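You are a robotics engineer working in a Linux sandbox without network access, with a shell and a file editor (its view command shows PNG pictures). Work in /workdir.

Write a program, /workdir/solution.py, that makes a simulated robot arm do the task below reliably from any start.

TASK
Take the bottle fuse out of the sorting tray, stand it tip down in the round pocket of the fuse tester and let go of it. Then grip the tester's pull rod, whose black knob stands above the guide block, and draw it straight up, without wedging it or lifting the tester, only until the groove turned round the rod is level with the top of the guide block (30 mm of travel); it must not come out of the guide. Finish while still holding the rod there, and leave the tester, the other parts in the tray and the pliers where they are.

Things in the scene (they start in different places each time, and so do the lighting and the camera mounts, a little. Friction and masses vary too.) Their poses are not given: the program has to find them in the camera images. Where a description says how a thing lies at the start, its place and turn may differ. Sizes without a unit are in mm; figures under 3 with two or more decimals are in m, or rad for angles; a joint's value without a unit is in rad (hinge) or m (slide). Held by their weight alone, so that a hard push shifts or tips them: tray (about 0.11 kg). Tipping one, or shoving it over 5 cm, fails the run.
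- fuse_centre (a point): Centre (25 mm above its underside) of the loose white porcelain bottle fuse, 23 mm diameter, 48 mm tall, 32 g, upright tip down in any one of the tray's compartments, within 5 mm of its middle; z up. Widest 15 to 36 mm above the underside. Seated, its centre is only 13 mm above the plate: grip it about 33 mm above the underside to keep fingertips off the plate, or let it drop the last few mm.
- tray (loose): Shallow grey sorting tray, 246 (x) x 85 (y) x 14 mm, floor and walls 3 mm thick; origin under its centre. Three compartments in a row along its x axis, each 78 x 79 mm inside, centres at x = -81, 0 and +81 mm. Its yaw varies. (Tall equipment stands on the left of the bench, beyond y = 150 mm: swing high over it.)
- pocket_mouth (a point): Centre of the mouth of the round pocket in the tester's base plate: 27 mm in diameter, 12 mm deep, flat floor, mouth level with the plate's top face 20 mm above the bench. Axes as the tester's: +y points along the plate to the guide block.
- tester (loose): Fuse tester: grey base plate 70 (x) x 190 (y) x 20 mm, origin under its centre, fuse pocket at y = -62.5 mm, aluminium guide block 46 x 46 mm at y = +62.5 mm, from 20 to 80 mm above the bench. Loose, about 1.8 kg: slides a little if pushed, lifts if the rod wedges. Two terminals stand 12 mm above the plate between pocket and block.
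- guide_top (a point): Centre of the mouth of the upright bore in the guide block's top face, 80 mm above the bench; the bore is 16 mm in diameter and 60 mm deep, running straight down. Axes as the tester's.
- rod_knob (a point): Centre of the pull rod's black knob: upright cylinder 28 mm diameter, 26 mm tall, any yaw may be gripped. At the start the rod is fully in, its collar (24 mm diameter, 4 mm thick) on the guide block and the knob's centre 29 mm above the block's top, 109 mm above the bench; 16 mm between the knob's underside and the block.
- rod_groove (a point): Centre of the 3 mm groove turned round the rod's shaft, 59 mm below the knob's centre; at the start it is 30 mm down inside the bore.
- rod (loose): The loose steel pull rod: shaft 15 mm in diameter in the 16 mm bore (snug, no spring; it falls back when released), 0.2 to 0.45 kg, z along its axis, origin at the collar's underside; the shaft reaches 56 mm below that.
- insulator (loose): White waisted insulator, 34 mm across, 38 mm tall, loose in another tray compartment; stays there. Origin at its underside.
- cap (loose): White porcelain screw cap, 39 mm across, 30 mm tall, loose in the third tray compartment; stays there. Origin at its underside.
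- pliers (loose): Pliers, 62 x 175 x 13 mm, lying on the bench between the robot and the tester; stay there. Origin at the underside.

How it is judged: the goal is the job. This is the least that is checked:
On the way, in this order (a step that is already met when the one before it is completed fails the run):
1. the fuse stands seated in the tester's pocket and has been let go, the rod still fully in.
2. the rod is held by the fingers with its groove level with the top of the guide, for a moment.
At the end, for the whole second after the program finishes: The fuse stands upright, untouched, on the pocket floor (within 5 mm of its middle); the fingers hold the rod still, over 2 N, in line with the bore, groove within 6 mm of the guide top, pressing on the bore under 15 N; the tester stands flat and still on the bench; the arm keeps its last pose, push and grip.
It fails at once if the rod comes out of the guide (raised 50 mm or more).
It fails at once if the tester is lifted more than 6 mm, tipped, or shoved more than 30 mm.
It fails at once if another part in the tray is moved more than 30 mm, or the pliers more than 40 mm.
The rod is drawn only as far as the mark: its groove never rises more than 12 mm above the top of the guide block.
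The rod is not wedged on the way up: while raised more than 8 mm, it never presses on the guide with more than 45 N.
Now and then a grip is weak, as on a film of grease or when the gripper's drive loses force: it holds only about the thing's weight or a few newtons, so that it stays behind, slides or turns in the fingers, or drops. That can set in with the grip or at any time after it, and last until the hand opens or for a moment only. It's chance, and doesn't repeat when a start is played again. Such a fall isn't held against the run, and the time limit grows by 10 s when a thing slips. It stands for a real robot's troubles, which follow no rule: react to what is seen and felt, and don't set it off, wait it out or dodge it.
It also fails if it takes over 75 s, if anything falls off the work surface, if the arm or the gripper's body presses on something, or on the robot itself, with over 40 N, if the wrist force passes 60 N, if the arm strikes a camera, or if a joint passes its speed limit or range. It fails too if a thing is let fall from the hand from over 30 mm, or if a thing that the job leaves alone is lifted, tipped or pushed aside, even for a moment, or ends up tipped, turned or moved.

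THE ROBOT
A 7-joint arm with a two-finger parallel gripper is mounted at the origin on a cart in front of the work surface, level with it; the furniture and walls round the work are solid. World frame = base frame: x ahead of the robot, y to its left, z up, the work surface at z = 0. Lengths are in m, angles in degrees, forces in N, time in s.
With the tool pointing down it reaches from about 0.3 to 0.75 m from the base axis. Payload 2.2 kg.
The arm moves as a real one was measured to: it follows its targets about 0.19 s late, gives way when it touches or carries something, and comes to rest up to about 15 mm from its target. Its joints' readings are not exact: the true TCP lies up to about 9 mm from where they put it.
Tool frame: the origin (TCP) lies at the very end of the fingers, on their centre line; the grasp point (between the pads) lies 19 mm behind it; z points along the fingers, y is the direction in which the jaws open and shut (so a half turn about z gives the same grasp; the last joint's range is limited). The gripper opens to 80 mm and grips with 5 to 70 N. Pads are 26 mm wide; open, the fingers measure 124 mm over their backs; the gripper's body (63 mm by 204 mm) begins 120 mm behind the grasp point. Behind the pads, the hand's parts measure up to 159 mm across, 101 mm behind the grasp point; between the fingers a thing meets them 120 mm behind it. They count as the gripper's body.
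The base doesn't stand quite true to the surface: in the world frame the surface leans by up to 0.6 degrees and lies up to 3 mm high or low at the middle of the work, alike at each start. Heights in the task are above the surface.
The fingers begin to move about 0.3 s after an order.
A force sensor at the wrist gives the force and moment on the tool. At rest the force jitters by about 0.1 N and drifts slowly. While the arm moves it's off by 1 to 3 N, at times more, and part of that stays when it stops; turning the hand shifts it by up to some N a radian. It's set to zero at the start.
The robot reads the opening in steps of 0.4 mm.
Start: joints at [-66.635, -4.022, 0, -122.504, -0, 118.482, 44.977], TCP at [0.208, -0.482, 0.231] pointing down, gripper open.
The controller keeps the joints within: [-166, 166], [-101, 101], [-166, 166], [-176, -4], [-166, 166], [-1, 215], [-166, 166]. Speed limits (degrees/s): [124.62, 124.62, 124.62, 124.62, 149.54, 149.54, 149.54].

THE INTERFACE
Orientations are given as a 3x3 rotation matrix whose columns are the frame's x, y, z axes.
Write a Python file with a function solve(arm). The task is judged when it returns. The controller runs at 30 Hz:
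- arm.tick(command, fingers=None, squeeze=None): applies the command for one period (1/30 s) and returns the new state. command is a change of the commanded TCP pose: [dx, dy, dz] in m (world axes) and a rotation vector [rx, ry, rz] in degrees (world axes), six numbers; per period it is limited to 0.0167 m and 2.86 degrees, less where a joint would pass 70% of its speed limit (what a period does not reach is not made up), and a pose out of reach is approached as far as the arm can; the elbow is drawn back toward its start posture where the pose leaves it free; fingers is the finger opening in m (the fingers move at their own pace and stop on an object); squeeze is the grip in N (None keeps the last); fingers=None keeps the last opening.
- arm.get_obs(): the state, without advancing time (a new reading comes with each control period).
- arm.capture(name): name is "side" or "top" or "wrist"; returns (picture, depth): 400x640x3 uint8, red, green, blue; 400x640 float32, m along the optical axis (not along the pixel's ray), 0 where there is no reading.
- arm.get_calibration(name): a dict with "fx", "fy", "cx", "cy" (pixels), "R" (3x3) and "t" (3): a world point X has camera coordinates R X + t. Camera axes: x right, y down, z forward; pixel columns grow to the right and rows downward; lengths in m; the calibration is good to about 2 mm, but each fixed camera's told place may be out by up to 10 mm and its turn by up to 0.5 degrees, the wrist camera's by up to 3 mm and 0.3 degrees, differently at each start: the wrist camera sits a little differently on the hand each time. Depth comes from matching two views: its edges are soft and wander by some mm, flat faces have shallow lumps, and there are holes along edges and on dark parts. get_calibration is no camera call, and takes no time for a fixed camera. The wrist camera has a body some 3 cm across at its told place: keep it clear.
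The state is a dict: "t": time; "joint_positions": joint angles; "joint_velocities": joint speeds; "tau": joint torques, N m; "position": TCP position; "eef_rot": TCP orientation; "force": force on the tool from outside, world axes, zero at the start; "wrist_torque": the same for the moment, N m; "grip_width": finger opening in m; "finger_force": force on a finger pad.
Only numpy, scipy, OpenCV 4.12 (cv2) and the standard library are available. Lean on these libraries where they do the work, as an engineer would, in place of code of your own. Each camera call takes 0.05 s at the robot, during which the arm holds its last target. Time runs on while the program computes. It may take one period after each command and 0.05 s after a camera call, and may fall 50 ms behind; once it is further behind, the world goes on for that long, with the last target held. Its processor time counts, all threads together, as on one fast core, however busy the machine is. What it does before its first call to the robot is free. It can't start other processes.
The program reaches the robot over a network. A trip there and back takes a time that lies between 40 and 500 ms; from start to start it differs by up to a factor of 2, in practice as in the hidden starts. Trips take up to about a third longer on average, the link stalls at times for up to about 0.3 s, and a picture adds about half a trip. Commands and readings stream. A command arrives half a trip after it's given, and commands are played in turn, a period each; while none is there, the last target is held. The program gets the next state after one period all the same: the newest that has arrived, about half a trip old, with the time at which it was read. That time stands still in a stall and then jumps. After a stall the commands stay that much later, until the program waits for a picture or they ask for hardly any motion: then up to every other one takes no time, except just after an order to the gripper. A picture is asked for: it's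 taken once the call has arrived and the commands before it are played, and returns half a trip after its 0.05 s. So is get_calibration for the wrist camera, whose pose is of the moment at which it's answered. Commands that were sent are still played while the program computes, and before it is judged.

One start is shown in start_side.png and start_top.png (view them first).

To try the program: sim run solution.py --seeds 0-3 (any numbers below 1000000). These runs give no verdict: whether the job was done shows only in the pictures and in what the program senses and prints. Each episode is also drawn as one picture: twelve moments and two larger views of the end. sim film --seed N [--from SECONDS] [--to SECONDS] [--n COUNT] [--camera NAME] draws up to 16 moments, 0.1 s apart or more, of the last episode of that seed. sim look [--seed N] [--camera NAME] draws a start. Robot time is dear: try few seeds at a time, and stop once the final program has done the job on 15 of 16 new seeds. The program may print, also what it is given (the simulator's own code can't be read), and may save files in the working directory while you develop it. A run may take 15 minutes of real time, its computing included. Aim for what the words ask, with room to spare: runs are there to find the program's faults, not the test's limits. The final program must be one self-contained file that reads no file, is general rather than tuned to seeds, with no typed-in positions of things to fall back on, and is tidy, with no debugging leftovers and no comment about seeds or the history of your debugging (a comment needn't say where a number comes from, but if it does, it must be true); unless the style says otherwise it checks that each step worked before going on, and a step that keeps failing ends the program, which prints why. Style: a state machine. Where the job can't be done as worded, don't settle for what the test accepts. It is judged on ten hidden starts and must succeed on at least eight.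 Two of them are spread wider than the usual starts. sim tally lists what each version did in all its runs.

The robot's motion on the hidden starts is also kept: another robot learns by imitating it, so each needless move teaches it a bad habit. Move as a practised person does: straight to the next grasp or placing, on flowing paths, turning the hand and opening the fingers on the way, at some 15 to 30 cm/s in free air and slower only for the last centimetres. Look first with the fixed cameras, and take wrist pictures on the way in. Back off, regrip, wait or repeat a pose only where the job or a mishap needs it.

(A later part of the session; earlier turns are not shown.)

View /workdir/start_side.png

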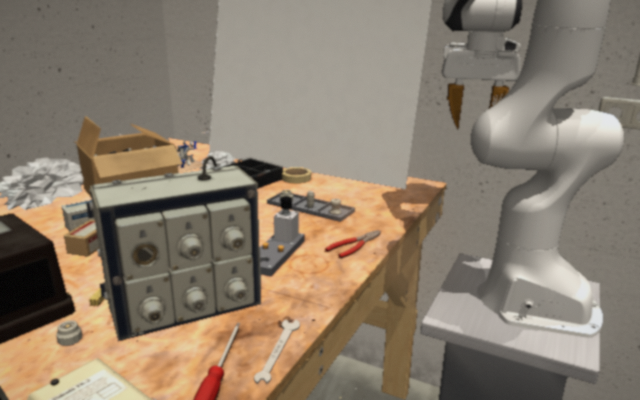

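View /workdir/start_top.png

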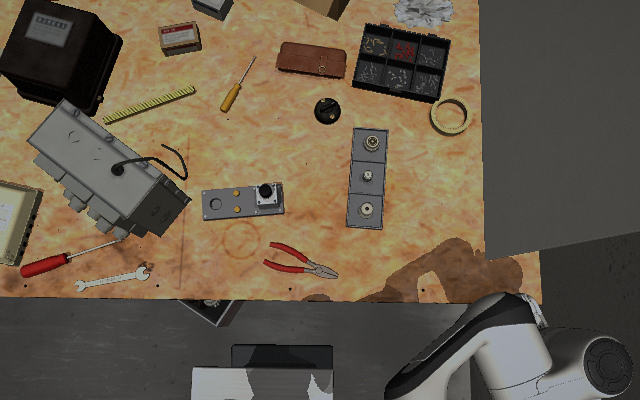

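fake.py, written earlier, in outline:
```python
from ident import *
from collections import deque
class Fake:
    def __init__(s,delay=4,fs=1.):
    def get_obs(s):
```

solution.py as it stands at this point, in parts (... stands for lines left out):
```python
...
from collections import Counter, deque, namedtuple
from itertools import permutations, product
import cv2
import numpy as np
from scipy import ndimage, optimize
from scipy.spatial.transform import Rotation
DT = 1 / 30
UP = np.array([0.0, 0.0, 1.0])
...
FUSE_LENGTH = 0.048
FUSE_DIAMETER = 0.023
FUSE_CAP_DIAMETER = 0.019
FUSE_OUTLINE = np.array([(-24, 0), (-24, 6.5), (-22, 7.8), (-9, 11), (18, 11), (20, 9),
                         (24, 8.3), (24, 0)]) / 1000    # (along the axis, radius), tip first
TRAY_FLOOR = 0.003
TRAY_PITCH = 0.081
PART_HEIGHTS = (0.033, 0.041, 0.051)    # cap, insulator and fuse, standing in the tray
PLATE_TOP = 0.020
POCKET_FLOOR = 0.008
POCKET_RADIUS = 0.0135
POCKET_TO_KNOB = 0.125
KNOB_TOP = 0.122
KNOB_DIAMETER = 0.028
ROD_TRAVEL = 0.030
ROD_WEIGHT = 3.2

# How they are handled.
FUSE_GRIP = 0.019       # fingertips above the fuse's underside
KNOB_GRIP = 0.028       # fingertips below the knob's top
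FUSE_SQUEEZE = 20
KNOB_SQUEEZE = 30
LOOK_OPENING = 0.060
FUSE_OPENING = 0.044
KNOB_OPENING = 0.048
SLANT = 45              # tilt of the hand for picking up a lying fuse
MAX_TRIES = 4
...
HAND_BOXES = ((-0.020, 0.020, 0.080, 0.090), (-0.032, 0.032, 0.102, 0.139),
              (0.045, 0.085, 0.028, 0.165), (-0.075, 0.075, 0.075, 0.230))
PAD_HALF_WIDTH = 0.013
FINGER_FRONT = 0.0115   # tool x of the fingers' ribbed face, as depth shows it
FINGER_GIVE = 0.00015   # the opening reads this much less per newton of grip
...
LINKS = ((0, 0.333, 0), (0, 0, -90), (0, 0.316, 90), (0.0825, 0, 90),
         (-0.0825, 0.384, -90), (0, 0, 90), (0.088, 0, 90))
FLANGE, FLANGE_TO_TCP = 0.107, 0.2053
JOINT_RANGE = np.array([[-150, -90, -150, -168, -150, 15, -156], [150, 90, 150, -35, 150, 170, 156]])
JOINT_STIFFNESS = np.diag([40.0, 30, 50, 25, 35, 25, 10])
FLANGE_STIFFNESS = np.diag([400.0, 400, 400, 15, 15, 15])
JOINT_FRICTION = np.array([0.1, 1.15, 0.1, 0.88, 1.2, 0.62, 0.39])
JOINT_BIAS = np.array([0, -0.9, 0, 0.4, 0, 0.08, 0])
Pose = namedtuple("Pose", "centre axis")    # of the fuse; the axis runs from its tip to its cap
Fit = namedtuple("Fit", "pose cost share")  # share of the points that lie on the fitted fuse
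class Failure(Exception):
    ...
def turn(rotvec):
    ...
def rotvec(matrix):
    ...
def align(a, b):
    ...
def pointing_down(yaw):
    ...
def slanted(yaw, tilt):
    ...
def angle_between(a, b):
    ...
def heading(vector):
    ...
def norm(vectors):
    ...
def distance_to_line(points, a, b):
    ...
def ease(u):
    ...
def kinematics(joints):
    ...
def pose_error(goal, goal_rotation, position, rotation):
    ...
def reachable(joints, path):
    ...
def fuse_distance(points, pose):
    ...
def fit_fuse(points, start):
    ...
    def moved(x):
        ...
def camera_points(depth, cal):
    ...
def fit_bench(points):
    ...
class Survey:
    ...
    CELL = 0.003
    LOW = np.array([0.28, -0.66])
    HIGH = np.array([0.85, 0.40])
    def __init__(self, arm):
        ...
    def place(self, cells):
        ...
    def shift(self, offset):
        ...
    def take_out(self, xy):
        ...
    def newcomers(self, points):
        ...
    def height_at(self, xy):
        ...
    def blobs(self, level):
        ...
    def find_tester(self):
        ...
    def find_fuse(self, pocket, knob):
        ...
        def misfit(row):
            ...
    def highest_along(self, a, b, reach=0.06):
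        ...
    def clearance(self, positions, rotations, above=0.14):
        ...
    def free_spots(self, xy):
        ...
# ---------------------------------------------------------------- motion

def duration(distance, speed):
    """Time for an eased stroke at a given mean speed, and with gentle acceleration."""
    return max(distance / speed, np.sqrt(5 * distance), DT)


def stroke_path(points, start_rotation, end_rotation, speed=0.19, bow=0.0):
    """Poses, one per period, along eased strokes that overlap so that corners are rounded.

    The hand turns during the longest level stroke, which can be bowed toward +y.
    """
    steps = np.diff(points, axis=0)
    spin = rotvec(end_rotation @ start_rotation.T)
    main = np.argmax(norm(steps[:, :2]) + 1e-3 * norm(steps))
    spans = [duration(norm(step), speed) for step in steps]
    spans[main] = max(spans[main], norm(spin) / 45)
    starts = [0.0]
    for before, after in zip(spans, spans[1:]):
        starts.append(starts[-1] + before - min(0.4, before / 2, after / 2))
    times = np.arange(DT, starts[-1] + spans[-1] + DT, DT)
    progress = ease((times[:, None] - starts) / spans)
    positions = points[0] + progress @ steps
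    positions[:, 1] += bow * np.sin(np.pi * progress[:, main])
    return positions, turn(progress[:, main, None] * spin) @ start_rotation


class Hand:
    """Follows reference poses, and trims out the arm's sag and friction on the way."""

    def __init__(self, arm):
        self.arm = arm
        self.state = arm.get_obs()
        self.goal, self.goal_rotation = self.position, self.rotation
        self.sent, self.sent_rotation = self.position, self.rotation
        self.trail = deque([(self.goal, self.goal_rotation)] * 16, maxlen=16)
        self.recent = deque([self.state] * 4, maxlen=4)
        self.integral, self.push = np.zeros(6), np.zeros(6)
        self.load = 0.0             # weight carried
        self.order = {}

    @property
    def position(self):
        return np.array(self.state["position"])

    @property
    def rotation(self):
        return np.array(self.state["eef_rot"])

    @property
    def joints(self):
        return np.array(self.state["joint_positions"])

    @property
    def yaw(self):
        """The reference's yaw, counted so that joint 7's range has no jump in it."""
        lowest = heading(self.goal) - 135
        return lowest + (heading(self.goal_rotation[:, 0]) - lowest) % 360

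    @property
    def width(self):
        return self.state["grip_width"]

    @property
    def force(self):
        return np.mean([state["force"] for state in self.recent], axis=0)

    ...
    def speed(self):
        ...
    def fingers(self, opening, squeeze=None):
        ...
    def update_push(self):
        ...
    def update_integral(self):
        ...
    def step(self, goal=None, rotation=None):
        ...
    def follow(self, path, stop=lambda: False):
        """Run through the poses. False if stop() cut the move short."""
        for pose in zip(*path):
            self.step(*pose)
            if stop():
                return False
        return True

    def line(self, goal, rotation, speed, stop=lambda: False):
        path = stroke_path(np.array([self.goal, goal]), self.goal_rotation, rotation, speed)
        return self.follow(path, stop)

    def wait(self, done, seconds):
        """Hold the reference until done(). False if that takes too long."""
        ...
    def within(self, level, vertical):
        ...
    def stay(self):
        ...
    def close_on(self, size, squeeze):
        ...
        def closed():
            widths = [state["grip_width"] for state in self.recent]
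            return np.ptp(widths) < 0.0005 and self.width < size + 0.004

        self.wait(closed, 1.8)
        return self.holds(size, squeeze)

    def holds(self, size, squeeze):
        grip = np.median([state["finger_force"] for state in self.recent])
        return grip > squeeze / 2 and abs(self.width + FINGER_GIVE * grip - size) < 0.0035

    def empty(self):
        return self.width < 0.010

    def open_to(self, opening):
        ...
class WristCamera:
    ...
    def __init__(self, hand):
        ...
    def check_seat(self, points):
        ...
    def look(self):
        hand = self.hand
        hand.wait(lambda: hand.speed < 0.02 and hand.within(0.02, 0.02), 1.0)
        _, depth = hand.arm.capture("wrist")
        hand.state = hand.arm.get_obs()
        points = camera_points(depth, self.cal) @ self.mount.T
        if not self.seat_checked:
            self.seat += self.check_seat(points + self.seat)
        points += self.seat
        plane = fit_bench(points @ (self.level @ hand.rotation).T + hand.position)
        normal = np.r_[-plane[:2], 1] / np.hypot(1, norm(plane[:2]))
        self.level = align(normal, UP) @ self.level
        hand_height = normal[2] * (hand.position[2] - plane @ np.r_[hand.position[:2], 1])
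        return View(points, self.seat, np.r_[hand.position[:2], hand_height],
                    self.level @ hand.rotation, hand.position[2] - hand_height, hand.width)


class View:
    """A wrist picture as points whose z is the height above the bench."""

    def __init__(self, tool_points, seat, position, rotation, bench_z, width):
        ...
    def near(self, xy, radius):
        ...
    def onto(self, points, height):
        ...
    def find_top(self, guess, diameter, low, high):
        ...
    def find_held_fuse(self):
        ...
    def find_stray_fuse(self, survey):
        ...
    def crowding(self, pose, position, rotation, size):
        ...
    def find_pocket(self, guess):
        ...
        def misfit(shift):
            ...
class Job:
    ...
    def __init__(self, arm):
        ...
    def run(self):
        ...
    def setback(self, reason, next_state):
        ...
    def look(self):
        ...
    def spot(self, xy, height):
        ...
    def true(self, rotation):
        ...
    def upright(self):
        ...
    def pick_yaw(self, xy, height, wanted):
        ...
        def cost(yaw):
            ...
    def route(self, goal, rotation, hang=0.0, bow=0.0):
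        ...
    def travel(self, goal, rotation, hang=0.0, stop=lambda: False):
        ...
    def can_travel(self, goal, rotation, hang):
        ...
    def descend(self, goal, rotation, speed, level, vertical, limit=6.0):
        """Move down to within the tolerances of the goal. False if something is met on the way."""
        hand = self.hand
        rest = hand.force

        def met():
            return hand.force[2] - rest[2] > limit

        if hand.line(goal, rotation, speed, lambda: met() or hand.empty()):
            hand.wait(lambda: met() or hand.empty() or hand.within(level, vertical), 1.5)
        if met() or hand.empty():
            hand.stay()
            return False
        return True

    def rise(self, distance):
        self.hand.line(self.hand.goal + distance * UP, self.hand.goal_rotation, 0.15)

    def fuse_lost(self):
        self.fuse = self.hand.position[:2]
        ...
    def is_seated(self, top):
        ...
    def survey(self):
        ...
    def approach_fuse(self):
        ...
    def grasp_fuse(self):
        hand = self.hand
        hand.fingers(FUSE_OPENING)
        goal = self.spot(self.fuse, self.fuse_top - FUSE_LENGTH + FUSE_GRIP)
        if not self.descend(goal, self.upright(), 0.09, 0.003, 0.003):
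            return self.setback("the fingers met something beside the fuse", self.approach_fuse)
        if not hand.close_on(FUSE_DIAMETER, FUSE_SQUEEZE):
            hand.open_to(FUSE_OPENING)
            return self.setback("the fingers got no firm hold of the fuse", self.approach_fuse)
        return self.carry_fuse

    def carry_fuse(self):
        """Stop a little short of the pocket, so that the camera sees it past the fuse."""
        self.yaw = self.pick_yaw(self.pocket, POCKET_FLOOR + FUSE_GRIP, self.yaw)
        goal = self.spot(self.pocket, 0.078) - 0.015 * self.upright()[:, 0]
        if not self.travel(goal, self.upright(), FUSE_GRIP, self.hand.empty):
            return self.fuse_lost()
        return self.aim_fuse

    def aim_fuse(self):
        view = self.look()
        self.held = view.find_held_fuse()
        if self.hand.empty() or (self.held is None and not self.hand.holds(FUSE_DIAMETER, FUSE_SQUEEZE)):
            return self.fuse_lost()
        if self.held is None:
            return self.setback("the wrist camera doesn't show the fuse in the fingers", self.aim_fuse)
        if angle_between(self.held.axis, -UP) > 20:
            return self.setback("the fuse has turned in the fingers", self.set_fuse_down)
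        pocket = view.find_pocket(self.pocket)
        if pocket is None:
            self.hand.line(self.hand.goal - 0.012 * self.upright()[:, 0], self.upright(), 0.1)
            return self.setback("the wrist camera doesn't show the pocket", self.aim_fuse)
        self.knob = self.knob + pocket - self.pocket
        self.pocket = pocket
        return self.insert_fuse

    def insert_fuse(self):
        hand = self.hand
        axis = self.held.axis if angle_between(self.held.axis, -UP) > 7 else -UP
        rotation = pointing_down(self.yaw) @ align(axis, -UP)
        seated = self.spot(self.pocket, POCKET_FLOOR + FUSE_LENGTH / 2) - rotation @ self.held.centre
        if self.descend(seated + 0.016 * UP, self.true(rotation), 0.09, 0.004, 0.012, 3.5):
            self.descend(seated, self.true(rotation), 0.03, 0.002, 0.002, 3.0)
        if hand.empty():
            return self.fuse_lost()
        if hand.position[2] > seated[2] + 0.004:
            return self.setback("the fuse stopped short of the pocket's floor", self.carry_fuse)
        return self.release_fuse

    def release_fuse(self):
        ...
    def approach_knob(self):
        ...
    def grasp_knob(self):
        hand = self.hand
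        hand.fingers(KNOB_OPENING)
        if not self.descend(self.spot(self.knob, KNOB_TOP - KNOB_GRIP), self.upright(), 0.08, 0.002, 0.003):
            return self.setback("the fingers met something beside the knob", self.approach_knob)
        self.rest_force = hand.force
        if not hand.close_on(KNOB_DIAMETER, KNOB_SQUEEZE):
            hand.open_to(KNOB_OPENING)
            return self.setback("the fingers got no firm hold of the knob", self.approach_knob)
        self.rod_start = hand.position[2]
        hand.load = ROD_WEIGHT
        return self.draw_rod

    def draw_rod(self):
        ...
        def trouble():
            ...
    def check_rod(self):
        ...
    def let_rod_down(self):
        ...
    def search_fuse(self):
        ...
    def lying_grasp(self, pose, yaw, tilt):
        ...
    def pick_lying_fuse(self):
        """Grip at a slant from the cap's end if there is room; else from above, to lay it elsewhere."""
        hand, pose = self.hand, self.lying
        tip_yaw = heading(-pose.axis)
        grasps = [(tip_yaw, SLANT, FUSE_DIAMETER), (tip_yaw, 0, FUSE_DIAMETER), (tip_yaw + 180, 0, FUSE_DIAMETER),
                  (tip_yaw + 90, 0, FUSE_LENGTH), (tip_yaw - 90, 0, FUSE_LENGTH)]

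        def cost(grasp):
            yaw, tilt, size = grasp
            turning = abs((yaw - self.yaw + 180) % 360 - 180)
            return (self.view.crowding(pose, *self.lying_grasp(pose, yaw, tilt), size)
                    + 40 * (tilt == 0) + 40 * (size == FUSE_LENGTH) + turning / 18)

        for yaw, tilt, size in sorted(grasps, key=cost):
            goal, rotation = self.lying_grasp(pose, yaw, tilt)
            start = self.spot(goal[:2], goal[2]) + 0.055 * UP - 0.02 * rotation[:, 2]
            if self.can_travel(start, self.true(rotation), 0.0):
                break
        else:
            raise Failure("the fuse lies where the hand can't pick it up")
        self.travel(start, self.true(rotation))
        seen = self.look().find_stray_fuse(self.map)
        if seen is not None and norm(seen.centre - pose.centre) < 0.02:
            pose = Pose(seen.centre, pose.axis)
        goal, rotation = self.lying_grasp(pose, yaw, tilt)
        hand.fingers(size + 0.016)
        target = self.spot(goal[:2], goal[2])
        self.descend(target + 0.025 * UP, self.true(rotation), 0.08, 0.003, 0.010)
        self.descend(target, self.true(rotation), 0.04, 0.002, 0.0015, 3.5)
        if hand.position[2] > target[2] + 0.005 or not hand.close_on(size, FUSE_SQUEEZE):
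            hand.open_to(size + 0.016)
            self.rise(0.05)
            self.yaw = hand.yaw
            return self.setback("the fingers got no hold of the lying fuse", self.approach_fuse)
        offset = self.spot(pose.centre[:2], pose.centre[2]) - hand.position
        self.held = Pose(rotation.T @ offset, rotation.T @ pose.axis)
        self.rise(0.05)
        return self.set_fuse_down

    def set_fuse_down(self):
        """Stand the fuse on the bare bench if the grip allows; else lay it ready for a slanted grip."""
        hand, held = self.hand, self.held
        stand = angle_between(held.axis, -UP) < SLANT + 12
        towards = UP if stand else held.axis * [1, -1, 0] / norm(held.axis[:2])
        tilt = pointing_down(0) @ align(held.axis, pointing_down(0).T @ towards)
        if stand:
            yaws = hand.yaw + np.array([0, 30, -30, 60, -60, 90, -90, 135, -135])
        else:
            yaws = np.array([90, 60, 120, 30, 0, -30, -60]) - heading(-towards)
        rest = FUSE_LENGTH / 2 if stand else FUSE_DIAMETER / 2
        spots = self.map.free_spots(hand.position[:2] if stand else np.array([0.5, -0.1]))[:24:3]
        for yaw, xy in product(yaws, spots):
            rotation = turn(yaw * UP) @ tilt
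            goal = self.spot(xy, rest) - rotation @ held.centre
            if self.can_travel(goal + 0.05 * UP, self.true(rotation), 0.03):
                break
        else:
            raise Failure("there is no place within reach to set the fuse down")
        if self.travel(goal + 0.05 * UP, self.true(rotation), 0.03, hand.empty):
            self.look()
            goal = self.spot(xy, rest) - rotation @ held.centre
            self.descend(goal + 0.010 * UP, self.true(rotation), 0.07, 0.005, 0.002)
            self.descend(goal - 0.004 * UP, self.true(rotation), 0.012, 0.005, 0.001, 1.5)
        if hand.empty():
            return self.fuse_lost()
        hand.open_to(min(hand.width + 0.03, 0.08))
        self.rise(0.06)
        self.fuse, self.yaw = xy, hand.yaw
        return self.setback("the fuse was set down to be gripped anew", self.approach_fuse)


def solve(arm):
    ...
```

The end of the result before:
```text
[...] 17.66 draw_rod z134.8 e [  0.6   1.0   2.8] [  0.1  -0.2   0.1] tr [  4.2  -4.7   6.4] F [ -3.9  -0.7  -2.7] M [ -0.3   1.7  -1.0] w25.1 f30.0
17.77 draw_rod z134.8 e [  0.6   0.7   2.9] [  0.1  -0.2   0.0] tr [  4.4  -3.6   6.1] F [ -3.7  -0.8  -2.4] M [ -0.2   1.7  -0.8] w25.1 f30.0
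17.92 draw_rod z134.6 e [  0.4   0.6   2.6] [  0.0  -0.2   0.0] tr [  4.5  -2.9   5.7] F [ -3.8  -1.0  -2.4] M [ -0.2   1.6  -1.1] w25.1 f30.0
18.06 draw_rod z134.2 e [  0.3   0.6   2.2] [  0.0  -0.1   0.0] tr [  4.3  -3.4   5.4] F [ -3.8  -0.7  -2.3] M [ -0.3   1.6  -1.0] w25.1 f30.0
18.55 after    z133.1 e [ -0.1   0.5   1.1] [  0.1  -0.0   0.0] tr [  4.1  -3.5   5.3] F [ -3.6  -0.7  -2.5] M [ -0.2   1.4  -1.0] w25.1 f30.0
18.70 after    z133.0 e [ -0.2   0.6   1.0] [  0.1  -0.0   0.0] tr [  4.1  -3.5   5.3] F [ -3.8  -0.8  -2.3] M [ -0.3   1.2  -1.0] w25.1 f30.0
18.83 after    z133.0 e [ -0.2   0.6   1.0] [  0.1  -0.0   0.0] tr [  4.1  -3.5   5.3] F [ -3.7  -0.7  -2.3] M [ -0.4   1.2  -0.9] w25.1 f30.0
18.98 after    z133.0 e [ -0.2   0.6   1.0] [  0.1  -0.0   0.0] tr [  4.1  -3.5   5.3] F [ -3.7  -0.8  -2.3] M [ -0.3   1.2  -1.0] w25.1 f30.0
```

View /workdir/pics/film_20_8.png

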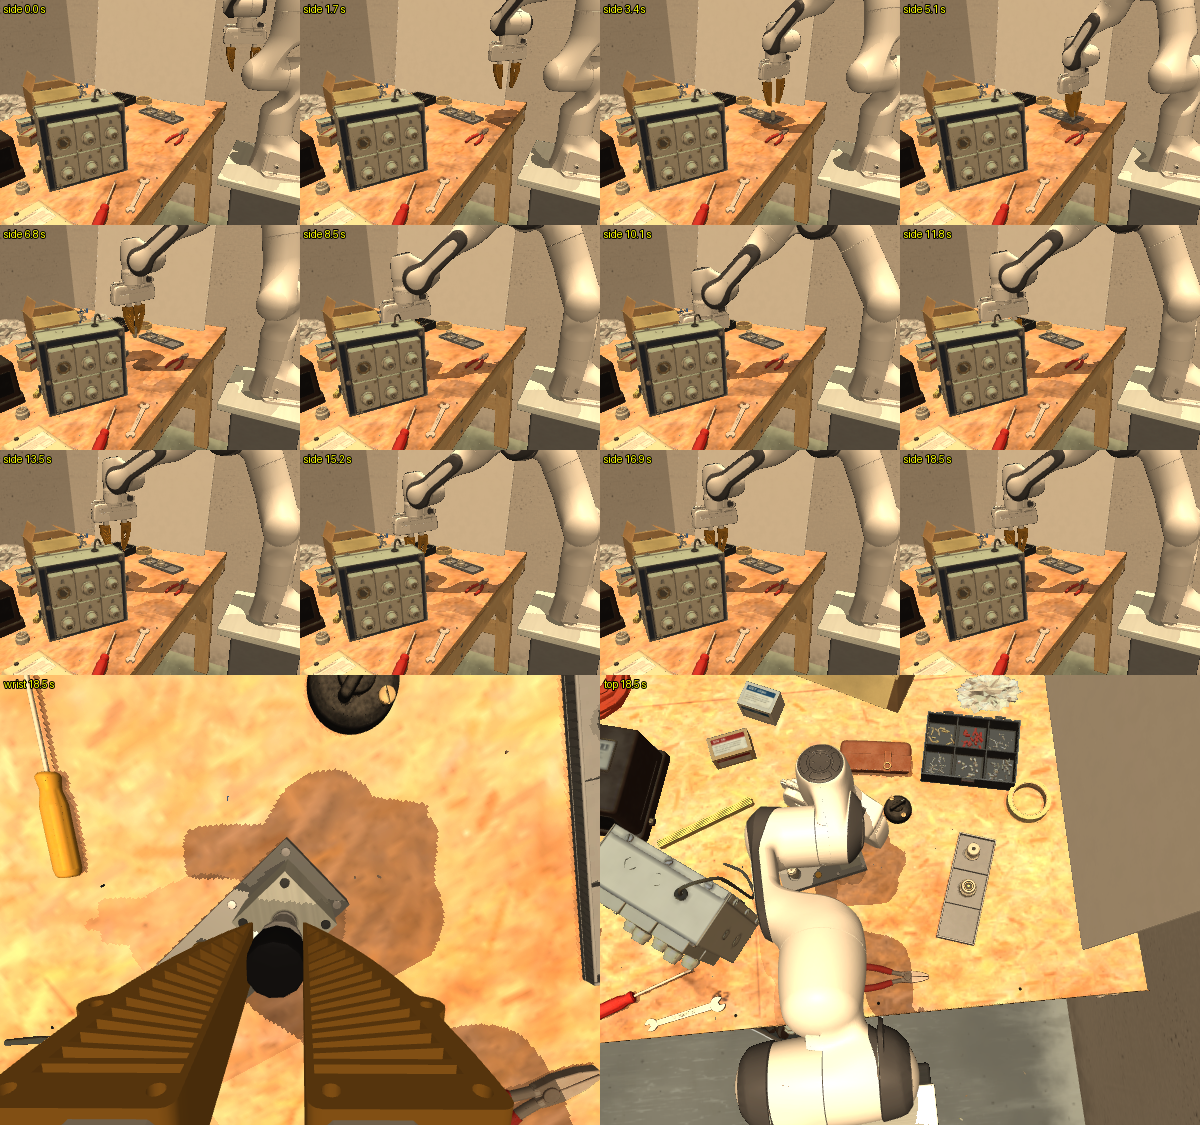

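```bash
cd /workdir; cat > f13.py <<'E'
from fake import *
from multiprocessing import Pool
def ev(f):
    E=[]
    for n in('r71072','r08136','r20048'):
        L=load(n);a=Fake(5);a.f[[0,2,4]]=f
        for p,R,s in L[:420]:
            o=a.tick(np.r_[p-a.p,Rot.from_matrix(R@a.R.T).as_rotvec(degrees=True)])
            if np.abs(s['joint_velocities'][[1,3,5]]).max()<2:E.append(o['position']-s['position'])
    return f,np.abs(E).mean(0)*1000
for r in Pool(4).map(ev,[(a,b,1.2) for a in(.1,.25,.5,.8) for b in(.3,.6,.9)]):print(r)
E
OMP_NUM_THREADS=1 python3 f13.py
python3 - <<'E'
s=open('solution.py').read()
def rep(a,b):
    global s
    assert s.count(a)==1,(s.count(a),a)
    s=s.replace(a,b)
def between(a,b,new):
    global s
    i=s.index(a);j=s.index(b,i);s=s[:i]+new+s[j:]
rep("class Hand:",'''def funnel_path(start, goal, start_rotation, end_rotation, speed):
    """Poses along one stroke that is lined up over the goal half way and ends straight up or down."""
    span = duration(norm(goal - start), speed)
    share = np.arange(DT, span + DT, DT)[:, None] / span
    spin = rotvec(end_rotation @ start_rotation.T)
    return (start + ease(share * [2, 2, 1]) * (goal - start),
            turn(ease(2 * share) * spin) @ start_rotation)


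class Hand:''')
between("    def line(self","    def wait(",'''    def glide(self, goal, rotation, speed, stop=lambda: False):
        return self.follow(funnel_path(self.goal, goal, self.goal_rotation, rotation, speed), stop)

''')
s=s.replace("hand.line(","hand.glide(")
rep("end_rotation, speed=0.19, bow=0.0)","end_rotation, bow=0.0)")
rep("duration(norm(step), speed) for","duration(norm(step), TRAVEL_SPEED) for")
rep("FUSE_SQUEEZE = 20","TRAVEL_SPEED = 0.19     # mean over a stroke; the peak is half as much again\nFUSE_SQUEEZE = 20")
between("        if self.descend(seated + 0.016","        if hand.empty():","        self.descend(seated, self.true(rotation), 0.045, 0.002, 0.002, 3.5)\n")
rep("self.upright(), 0.09, 0.003, 0.003)","self.upright(), 0.075, 0.003, 0.003)")
rep("self.upright(), 0.08, 0.002, 0.003)","self.upright(), 0.065, 0.002, 0.003)")
rep('''        self.descend(target + 0.025 * UP, self.true(rotation), 0.08, 0.003, 0.010)
        self.descend(target, self.true(rotation), 0.04, 0.002, 0.0015, 3.5)
''','''        self.descend(target, self.true(rotation), 0.045, 0.002, 0.0015, 3.5)
''')
rep('''    def holds(self, size, squeeze):
        grip = np.median([state["finger_force"] for state in self.recent])
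        return grip > squeeze / 2 and abs(self.width + FINGER_GIVE * grip - size) < 0.0035
''','''    def holds(self, size, squeeze):
        return self.grip > squeeze / 2 and abs(self.width + FINGER_GIVE * self.grip - size) < 0.0035
''')
rep('''    @property
    def force(''','''    @property
    def grip(self):
        return np.median([state["finger_force"] for state in self.recent][-3:])

    @property
    def force(''')
between("        self.yaw = self.pick_yaw(self.pocket","    def aim_fuse",'''        hand = self.hand
        start, start_rotation = hand.goal, hand.goal_rotation

        def weak_at_lift_off():
            return hand.grip < FUSE_SQUEEZE / 4 and norm(hand.position - start) < 0.006

        self.yaw = self.pick_yaw(self.pocket, POCKET_FLOOR + FUSE_GRIP, self.yaw)
        goal = self.spot(self.pocket, 0.078) - 0.015 * self.upright()[:, 0]
        if self.travel(goal, self.upright(), FUSE_GRIP, lambda: hand.empty() or weak_at_lift_off()):
            return self.aim_fuse
        if hand.empty():
            return self.fuse_lost()
        hand.step(start, start_rotation)
        hand.wait(lambda: False, 0.3)
        hand.open_to(FUSE_OPENING)
        self.fuse, self.yaw = start[:2], hand.yaw
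        return self.setback("the grip on the fuse gave way", self.approach_fuse)

''')
open('solution.py','w').write(s)
E
cat > inj.py <<'E'

_tick=_Arm.tick
def tick(s,c,**k):
    s.n=getattr(s,'n',{}); n=s.n[s.name]=s.n.get(s.name,0)+1
    for name,at,dur,w in INJ:
        if s.name==name and n==at: k=dict(fingers=w); s.re=len(s.log)+dur; print('INJECT',name)
    if getattr(s,'re',-1)==len(s.log) and not k: k=dict(fingers=0.0)
    return _tick(s,c,**k)
_Arm.tick=tick
E
(cat solution.py tail.py; echo "INJ=[('carry_fuse',24,7,.03),('draw_rod',18,5,.031)]"; cat inj.py) > dev.py; sim run dev.py --seeds 10-12
```

```text
((0.1, 0.3, 1.2), array([  0.91,   1.14,   0.82]))
((0.1, 0.6, 1.2), array([  0.88,   1.24,   0.82]))
((0.1, 0.9, 1.2), array([  0.87,   1.47,   0.82]))
((0.25, 0.3, 1.2), array([  0.90,   1.17,   0.82]))
((0.25, 0.6, 1.2), array([  0.83,   1.20,   0.81]))
((0.25, 0.9, 1.2), array([  0.82,   1.38,   0.81]))
((0.5, 0.3, 1.2), array([  0.91,   1.26,   0.81]))
((0.5, 0.6, 1.2), array([  0.81,   1.10,   0.81]))
((0.5, 0.9, 1.2), array([  0.76,   1.21,   0.81]))
((0.8, 0.3, 1.2), array([  0.96,   1.31,   0.81]))
((0.8, 0.6, 1.2), array([  0.81,   1.01,   0.81]))
((0.8, 0.9, 1.2), array([  0.73,   0.96,   0.80]))
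seed 10: ran (53.59 s, 0.77 s of it while the program computed)
  peaks (forces smoothed over 0.04 s; joint_speed as a share of its limit): {'wrist_N': 8.03, 'joint_speed': 0.45}
  printed:
       find_top [ 539.29 -322.67] -> [ 539.97 -329.33   50.35] hand [ 539.85 -323.83   81.14]
    INJECT carry_fuse
       find_held_fuse  -> None hand [ 450.79 -146.     82.16]
    9.0 s: the fuse slipped out of the fingers
       find_stray_fuse  -> None hand [ 451.79 -145.39   81.97]
       find_stray_fuse  -> (array([419.98, -88.46,  10.92]), array([-0.55, -0.84,  0.02])) hand [ 400.24 -149.06  189.45]
       find_top [419.98 -88.46] -> None hand [420.41 -87.24  87.41]
       find_stray_fuse  -> (array([422.48, -88.12,  10.95]), array([-0.55, -0.83,  0.02])) hand [420.41 -87.24  87.41]
       find_stray_fuse  -> (array([422.27, -87.64,  10.84]), array([-0.54, -0.84,  0.03])) hand [422.46 -87.45  77.36]
    21.9 s: the fuse was set down to be gripped anew
       find_top [492.18 -65.16] -> None hand [494.55 -64.89  91.91]
       find_stray_fuse  -> (array([491.33, -64.62,  10.89]), array([ 0.02, -1.  ,  0.02])) hand [494.55 -64.89  91.91]
       find_stray_fuse  -> (array([491.93, -64.02,  10.94]), array([ 0.01, -1.  ,  0.02])) hand [490.74 -64.16  77.45]
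    33.0 s: the fuse was set down to be gripped anew
       find_top [492.18 -65.16] -> None hand [493.71 -66.67  89.51]
       find_stray_fuse  -> (array([490.56, -65.85,  10.96]), array([-0.01, -1.  ,  0.01])) hand [493.71 -66.67  89.51]
       find_stray_fuse  -> (array([489.91, -65.77,  10.84]), array([-0.01, -1.  ,  0.03])) hand [491.   -67.4   86.37]
    42.0 s: the fuse was set down to be gripped anew
       find_top [492.18 -65.16] -> None hand [493.5  -65.87  90.34]
       find_stray_fuse  -> (array([492.27, -64.77,  10.95]), array([ 0.01, -1.  ,  0.01])) hand [493.5  -65.87  90.34]
       find_stray_fuse  -> (array([491.97, -64.85,  10.98]), array([ 0.01, -1.  ,  0.02])) hand [492.71 -66.47  87.74]
    51.7 s: the fuse was set down to be gripped anew
    survey@0.0 approach_fuse@0.0 grasp_fuse@3.5 carry_fuse@5.5 aim_fuse@7.1 search_fuse@9.0 approach_fuse@11.0 pick_lying_fuse@12.5 set_fuse_down@17.4 approach_fuse@21.9 pick_lying_fuse@22.9 set_fuse_down@28.8 approach_fuse@33.0 pick_lying_fuse@34.2 set_fuse_down@38.1 approach_fuse@42.0 pick_lying_fuse@43.0 set_fuse_down@46.9 end@51.7
    Stopped: the fuse was set down to be gripped anew, 4 times
    r83576
seed 11: ran (57.26 s, 0.87 s of it while the program computed)
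  peaks (forces smoothed over 0.04 s; joint_speed as a share of its limit): {'wrist_N': 4.55, 'joint_speed': 0.45}
  printed:
       find_top [ 555.6  -294.18] -> [ 565.98 -297.44   50.27] hand [ 554.6  -295.32   81.79]
    INJECT carry_fuse
       find_held_fuse  -> None hand [ 647.8  -176.9    79.56]
    8.6 s: the fuse slipped out of the fingers
       find_stray_fuse  -> (array([654.2 , -95.2 ,  11.05]), array([0.98, 0.2 , 0.01])) hand [ 647.23 -178.74   79.49]
       find_top [654.2 -95.2] -> None hand [657.6  -95.47  89.86]
       find_stray_fuse  -> (array([652.6 , -94.55,  10.78]), array([0.98, 0.19, 0.02])) hand [657.6  -95.47  89.86]
       find_stray_fuse  -> (array([653.54, -93.59,  11.02]), array([0.98, 0.22, 0.01])) hand [651.87 -95.88  78.66]
    22.2 s: the fuse was set down to be gripped anew
       find_top [471.88 -91.77] -> None hand [473.65 -91.93  92.23]
       find_stray_fuse  -> (array([469.97, -92.84,  10.9 ]), array([-0.  , -1.  ,  0.02])) hand [473.65 -91.93  92.23]
       find_stray_fuse  -> (array([470.33, -92.62,  10.67]), array([ 0.02, -1.  ,  0.  ])) hand [470.92 -92.68  78.68]
    33.0 s: the fuse was set down to be gripped anew
       find_top [471.88 -91.77] -> None hand [473.71 -92.15  90.24]
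       find_stray_fuse  -> (array([471.99, -94.19,  10.69]), array([-0.01, -1.  ,  0.  ])) hand [473.71 -92.15  90.24]
       find_stray_fuse  -> (array([472.56, -93.79,  10.84]), array([ 0.03, -1.  ,  0.  ])) hand [472.61 -93.21  77.54]
    43.6 s: the fuse was set down to be gripped anew
       find_top [471.88 -91.77] -> None hand [473.04 -93.6   90.04]
       find_stray_fuse  -> (array([470.06, -92.51,  10.84]), array([-0.  , -1.  ,  0.01])) hand [473.04 -93.6   90.04]
       find_stray_fuse  -> (array([470.54, -92.51,  10.7 ]), array([ 0.02, -1.  ,  0.01])) hand [469.36 -91.83  76.95]
    55.4 s: the fuse was set down to be gripped anew
    survey@0.0 approach_fuse@0.0 grasp_fuse@3.2 carry_fuse@5.5 aim_fuse@6.7 search_fuse@8.6 approach_fuse@8.8 pick_lying_fuse@10.2 set_fuse_down@14.6 approach_fuse@22.2 pick_lying_fuse@23.5 set_fuse_down@29.0 approach_fuse@33.0 pick_lying_fuse@34.0 set_fuse_down@39.6 approach_fuse@43.6 pick_lying_fuse@44.7 set_fuse_down@51.2 end@55.4
    Stopped: the fuse was set down to be gripped anew, 4 times
    r98092
seed 12: ran (67.73 s, 1.31 s of it while the program computed)
  peaks (forces smoothed over 0.04 s; joint_speed as a share of its limit): {'wrist_N': 6.17, 'joint_speed': 0.51}
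  printed:
       find_top [ 403.98 -235.66] -> [ 404.53 -248.2    50.41] hand [ 403.45 -234.98   81.58]
    INJECT carry_fuse
    7.4 s: the fuse slipped out of the fingers
       find_stray_fuse  -> (array([ 488.47, -136.78,   10.32]), array([0.77, 0.64, 0.03])) hand [544.36 -17.94 142.65]
       find_top [ 488.47 -136.78] -> None hand [ 489.68 -139.33   88.87]
       find_stray_fuse  -> (array([ 489.49, -137.15,   10.51]), array([0.76, 0.64, 0.02])) hand [ 489.68 -139.33   88.87]
       find_stray_fuse  -> (array([ 488.57, -137.5 ,   10.59]), array([0.74, 0.67, 0.04])) hand [ 489.81 -137.48   79.7 ]
    20.8 s: the fuse was set down to be gripped anew
       find_top [ 522.04 -101.05] -> None hand [ 523.51 -101.18   91.14]
       find_stray_fuse  -> (array([ 521.65, -101.68,   10.51]), array([-0.02, -1.  ,  0.04])) hand [ 523.51 -101.18   91.14]
       find_stray_fuse  -> (array([ 522.39, -102.  ,   10.62]), array([-0.01, -1.  ,  0.04])) hand [ 522.47 -101.93   78.24]
    31.8 s: the fuse was set down to be gripped anew
       find_top [ 522.04 -101.05] -> None hand [ 521.25 -101.72   88.54]
       find_stray_fuse  -> (array([ 523.5 , -101.25,   10.5 ]), array([-0.  , -1.  ,  0.05])) hand [ 521.25 -101.72   88.54]
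       find_stray_fuse  -> (array([ 523.3 , -101.56,   10.46]), array([ 0.03, -1.  ,  0.03])) hand [ 524.06 -101.03   78.13]
    43.6 s: the fuse was set down to be gripped anew
       find_top [ 522.04 -101.05] -> None hand [ 521.84 -101.83   89.97]
       find_stray_fuse  -> (array([ 521.78, -100.63,   10.43]), array([-0.02, -1.  ,  0.03])) hand [ 521.84 -101.83   89.97]
       find_stray_fuse  -> (array([ 517.93, -102.07,   10.46]), array([-0.  , -1.  ,  0.04])) hand [ 524.49 -110.37   81.72]
    51.2 s: the fuse slipped out of the fingers
       find_stray_fuse  -> (array([ 517.17, -104.62,   10.66]), array([-0.07, -1.  ,  0.03])) hand [518.36 -97.86  62.32]
       find_top [ 517.17 -104.62] -> None hand [ 515.27 -106.88   85.43]
       find_stray_fuse  -> (array([ 521.27, -102.6 ,   10.52]), array([-0.08, -1.  ,  0.03])) hand [ 515.27 -106.88   85.43]
       find_stray_fuse  -> (array([ 516.72, -104.28,   10.68]), array([-0.05, -1.  ,  0.03])) hand [ 521.18 -112.39   81.13]
    65.7 s: the fuse was set down to be gripped anew
    survey@0.0 approach_fuse@0.0 grasp_fuse@2.9 carry_fuse@4.8 search_fuse@7.4 approach_fuse@7.7 pick_lying_fuse@9.2 set_fuse_down@14.3 approach_fuse@20.8 pick_lying_fuse@21.9 set_fuse_down@27.5 approach_fuse@31.8 pick_lying_fuse@33.2 set_fuse_down@39.1 approach_fuse@43.6 pick_lying_fuse@44.6 set_fuse_down@50.2 search_fuse@51.2 approach_fuse@51.4 pick_lying_fuse@53.4 set_fuse_down@58.6 end@65.7
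    Stopped: the fuse was set down to be gripped anew, 4 times
    r29956
seed 10 drawn, picture: /workdir/pics/film_23_10.png
seed 11 drawn, picture: /workdir/pics/film_23_11.png
seed 12 drawn, picture: /workdir/pics/film_23_12.png
3 run
```

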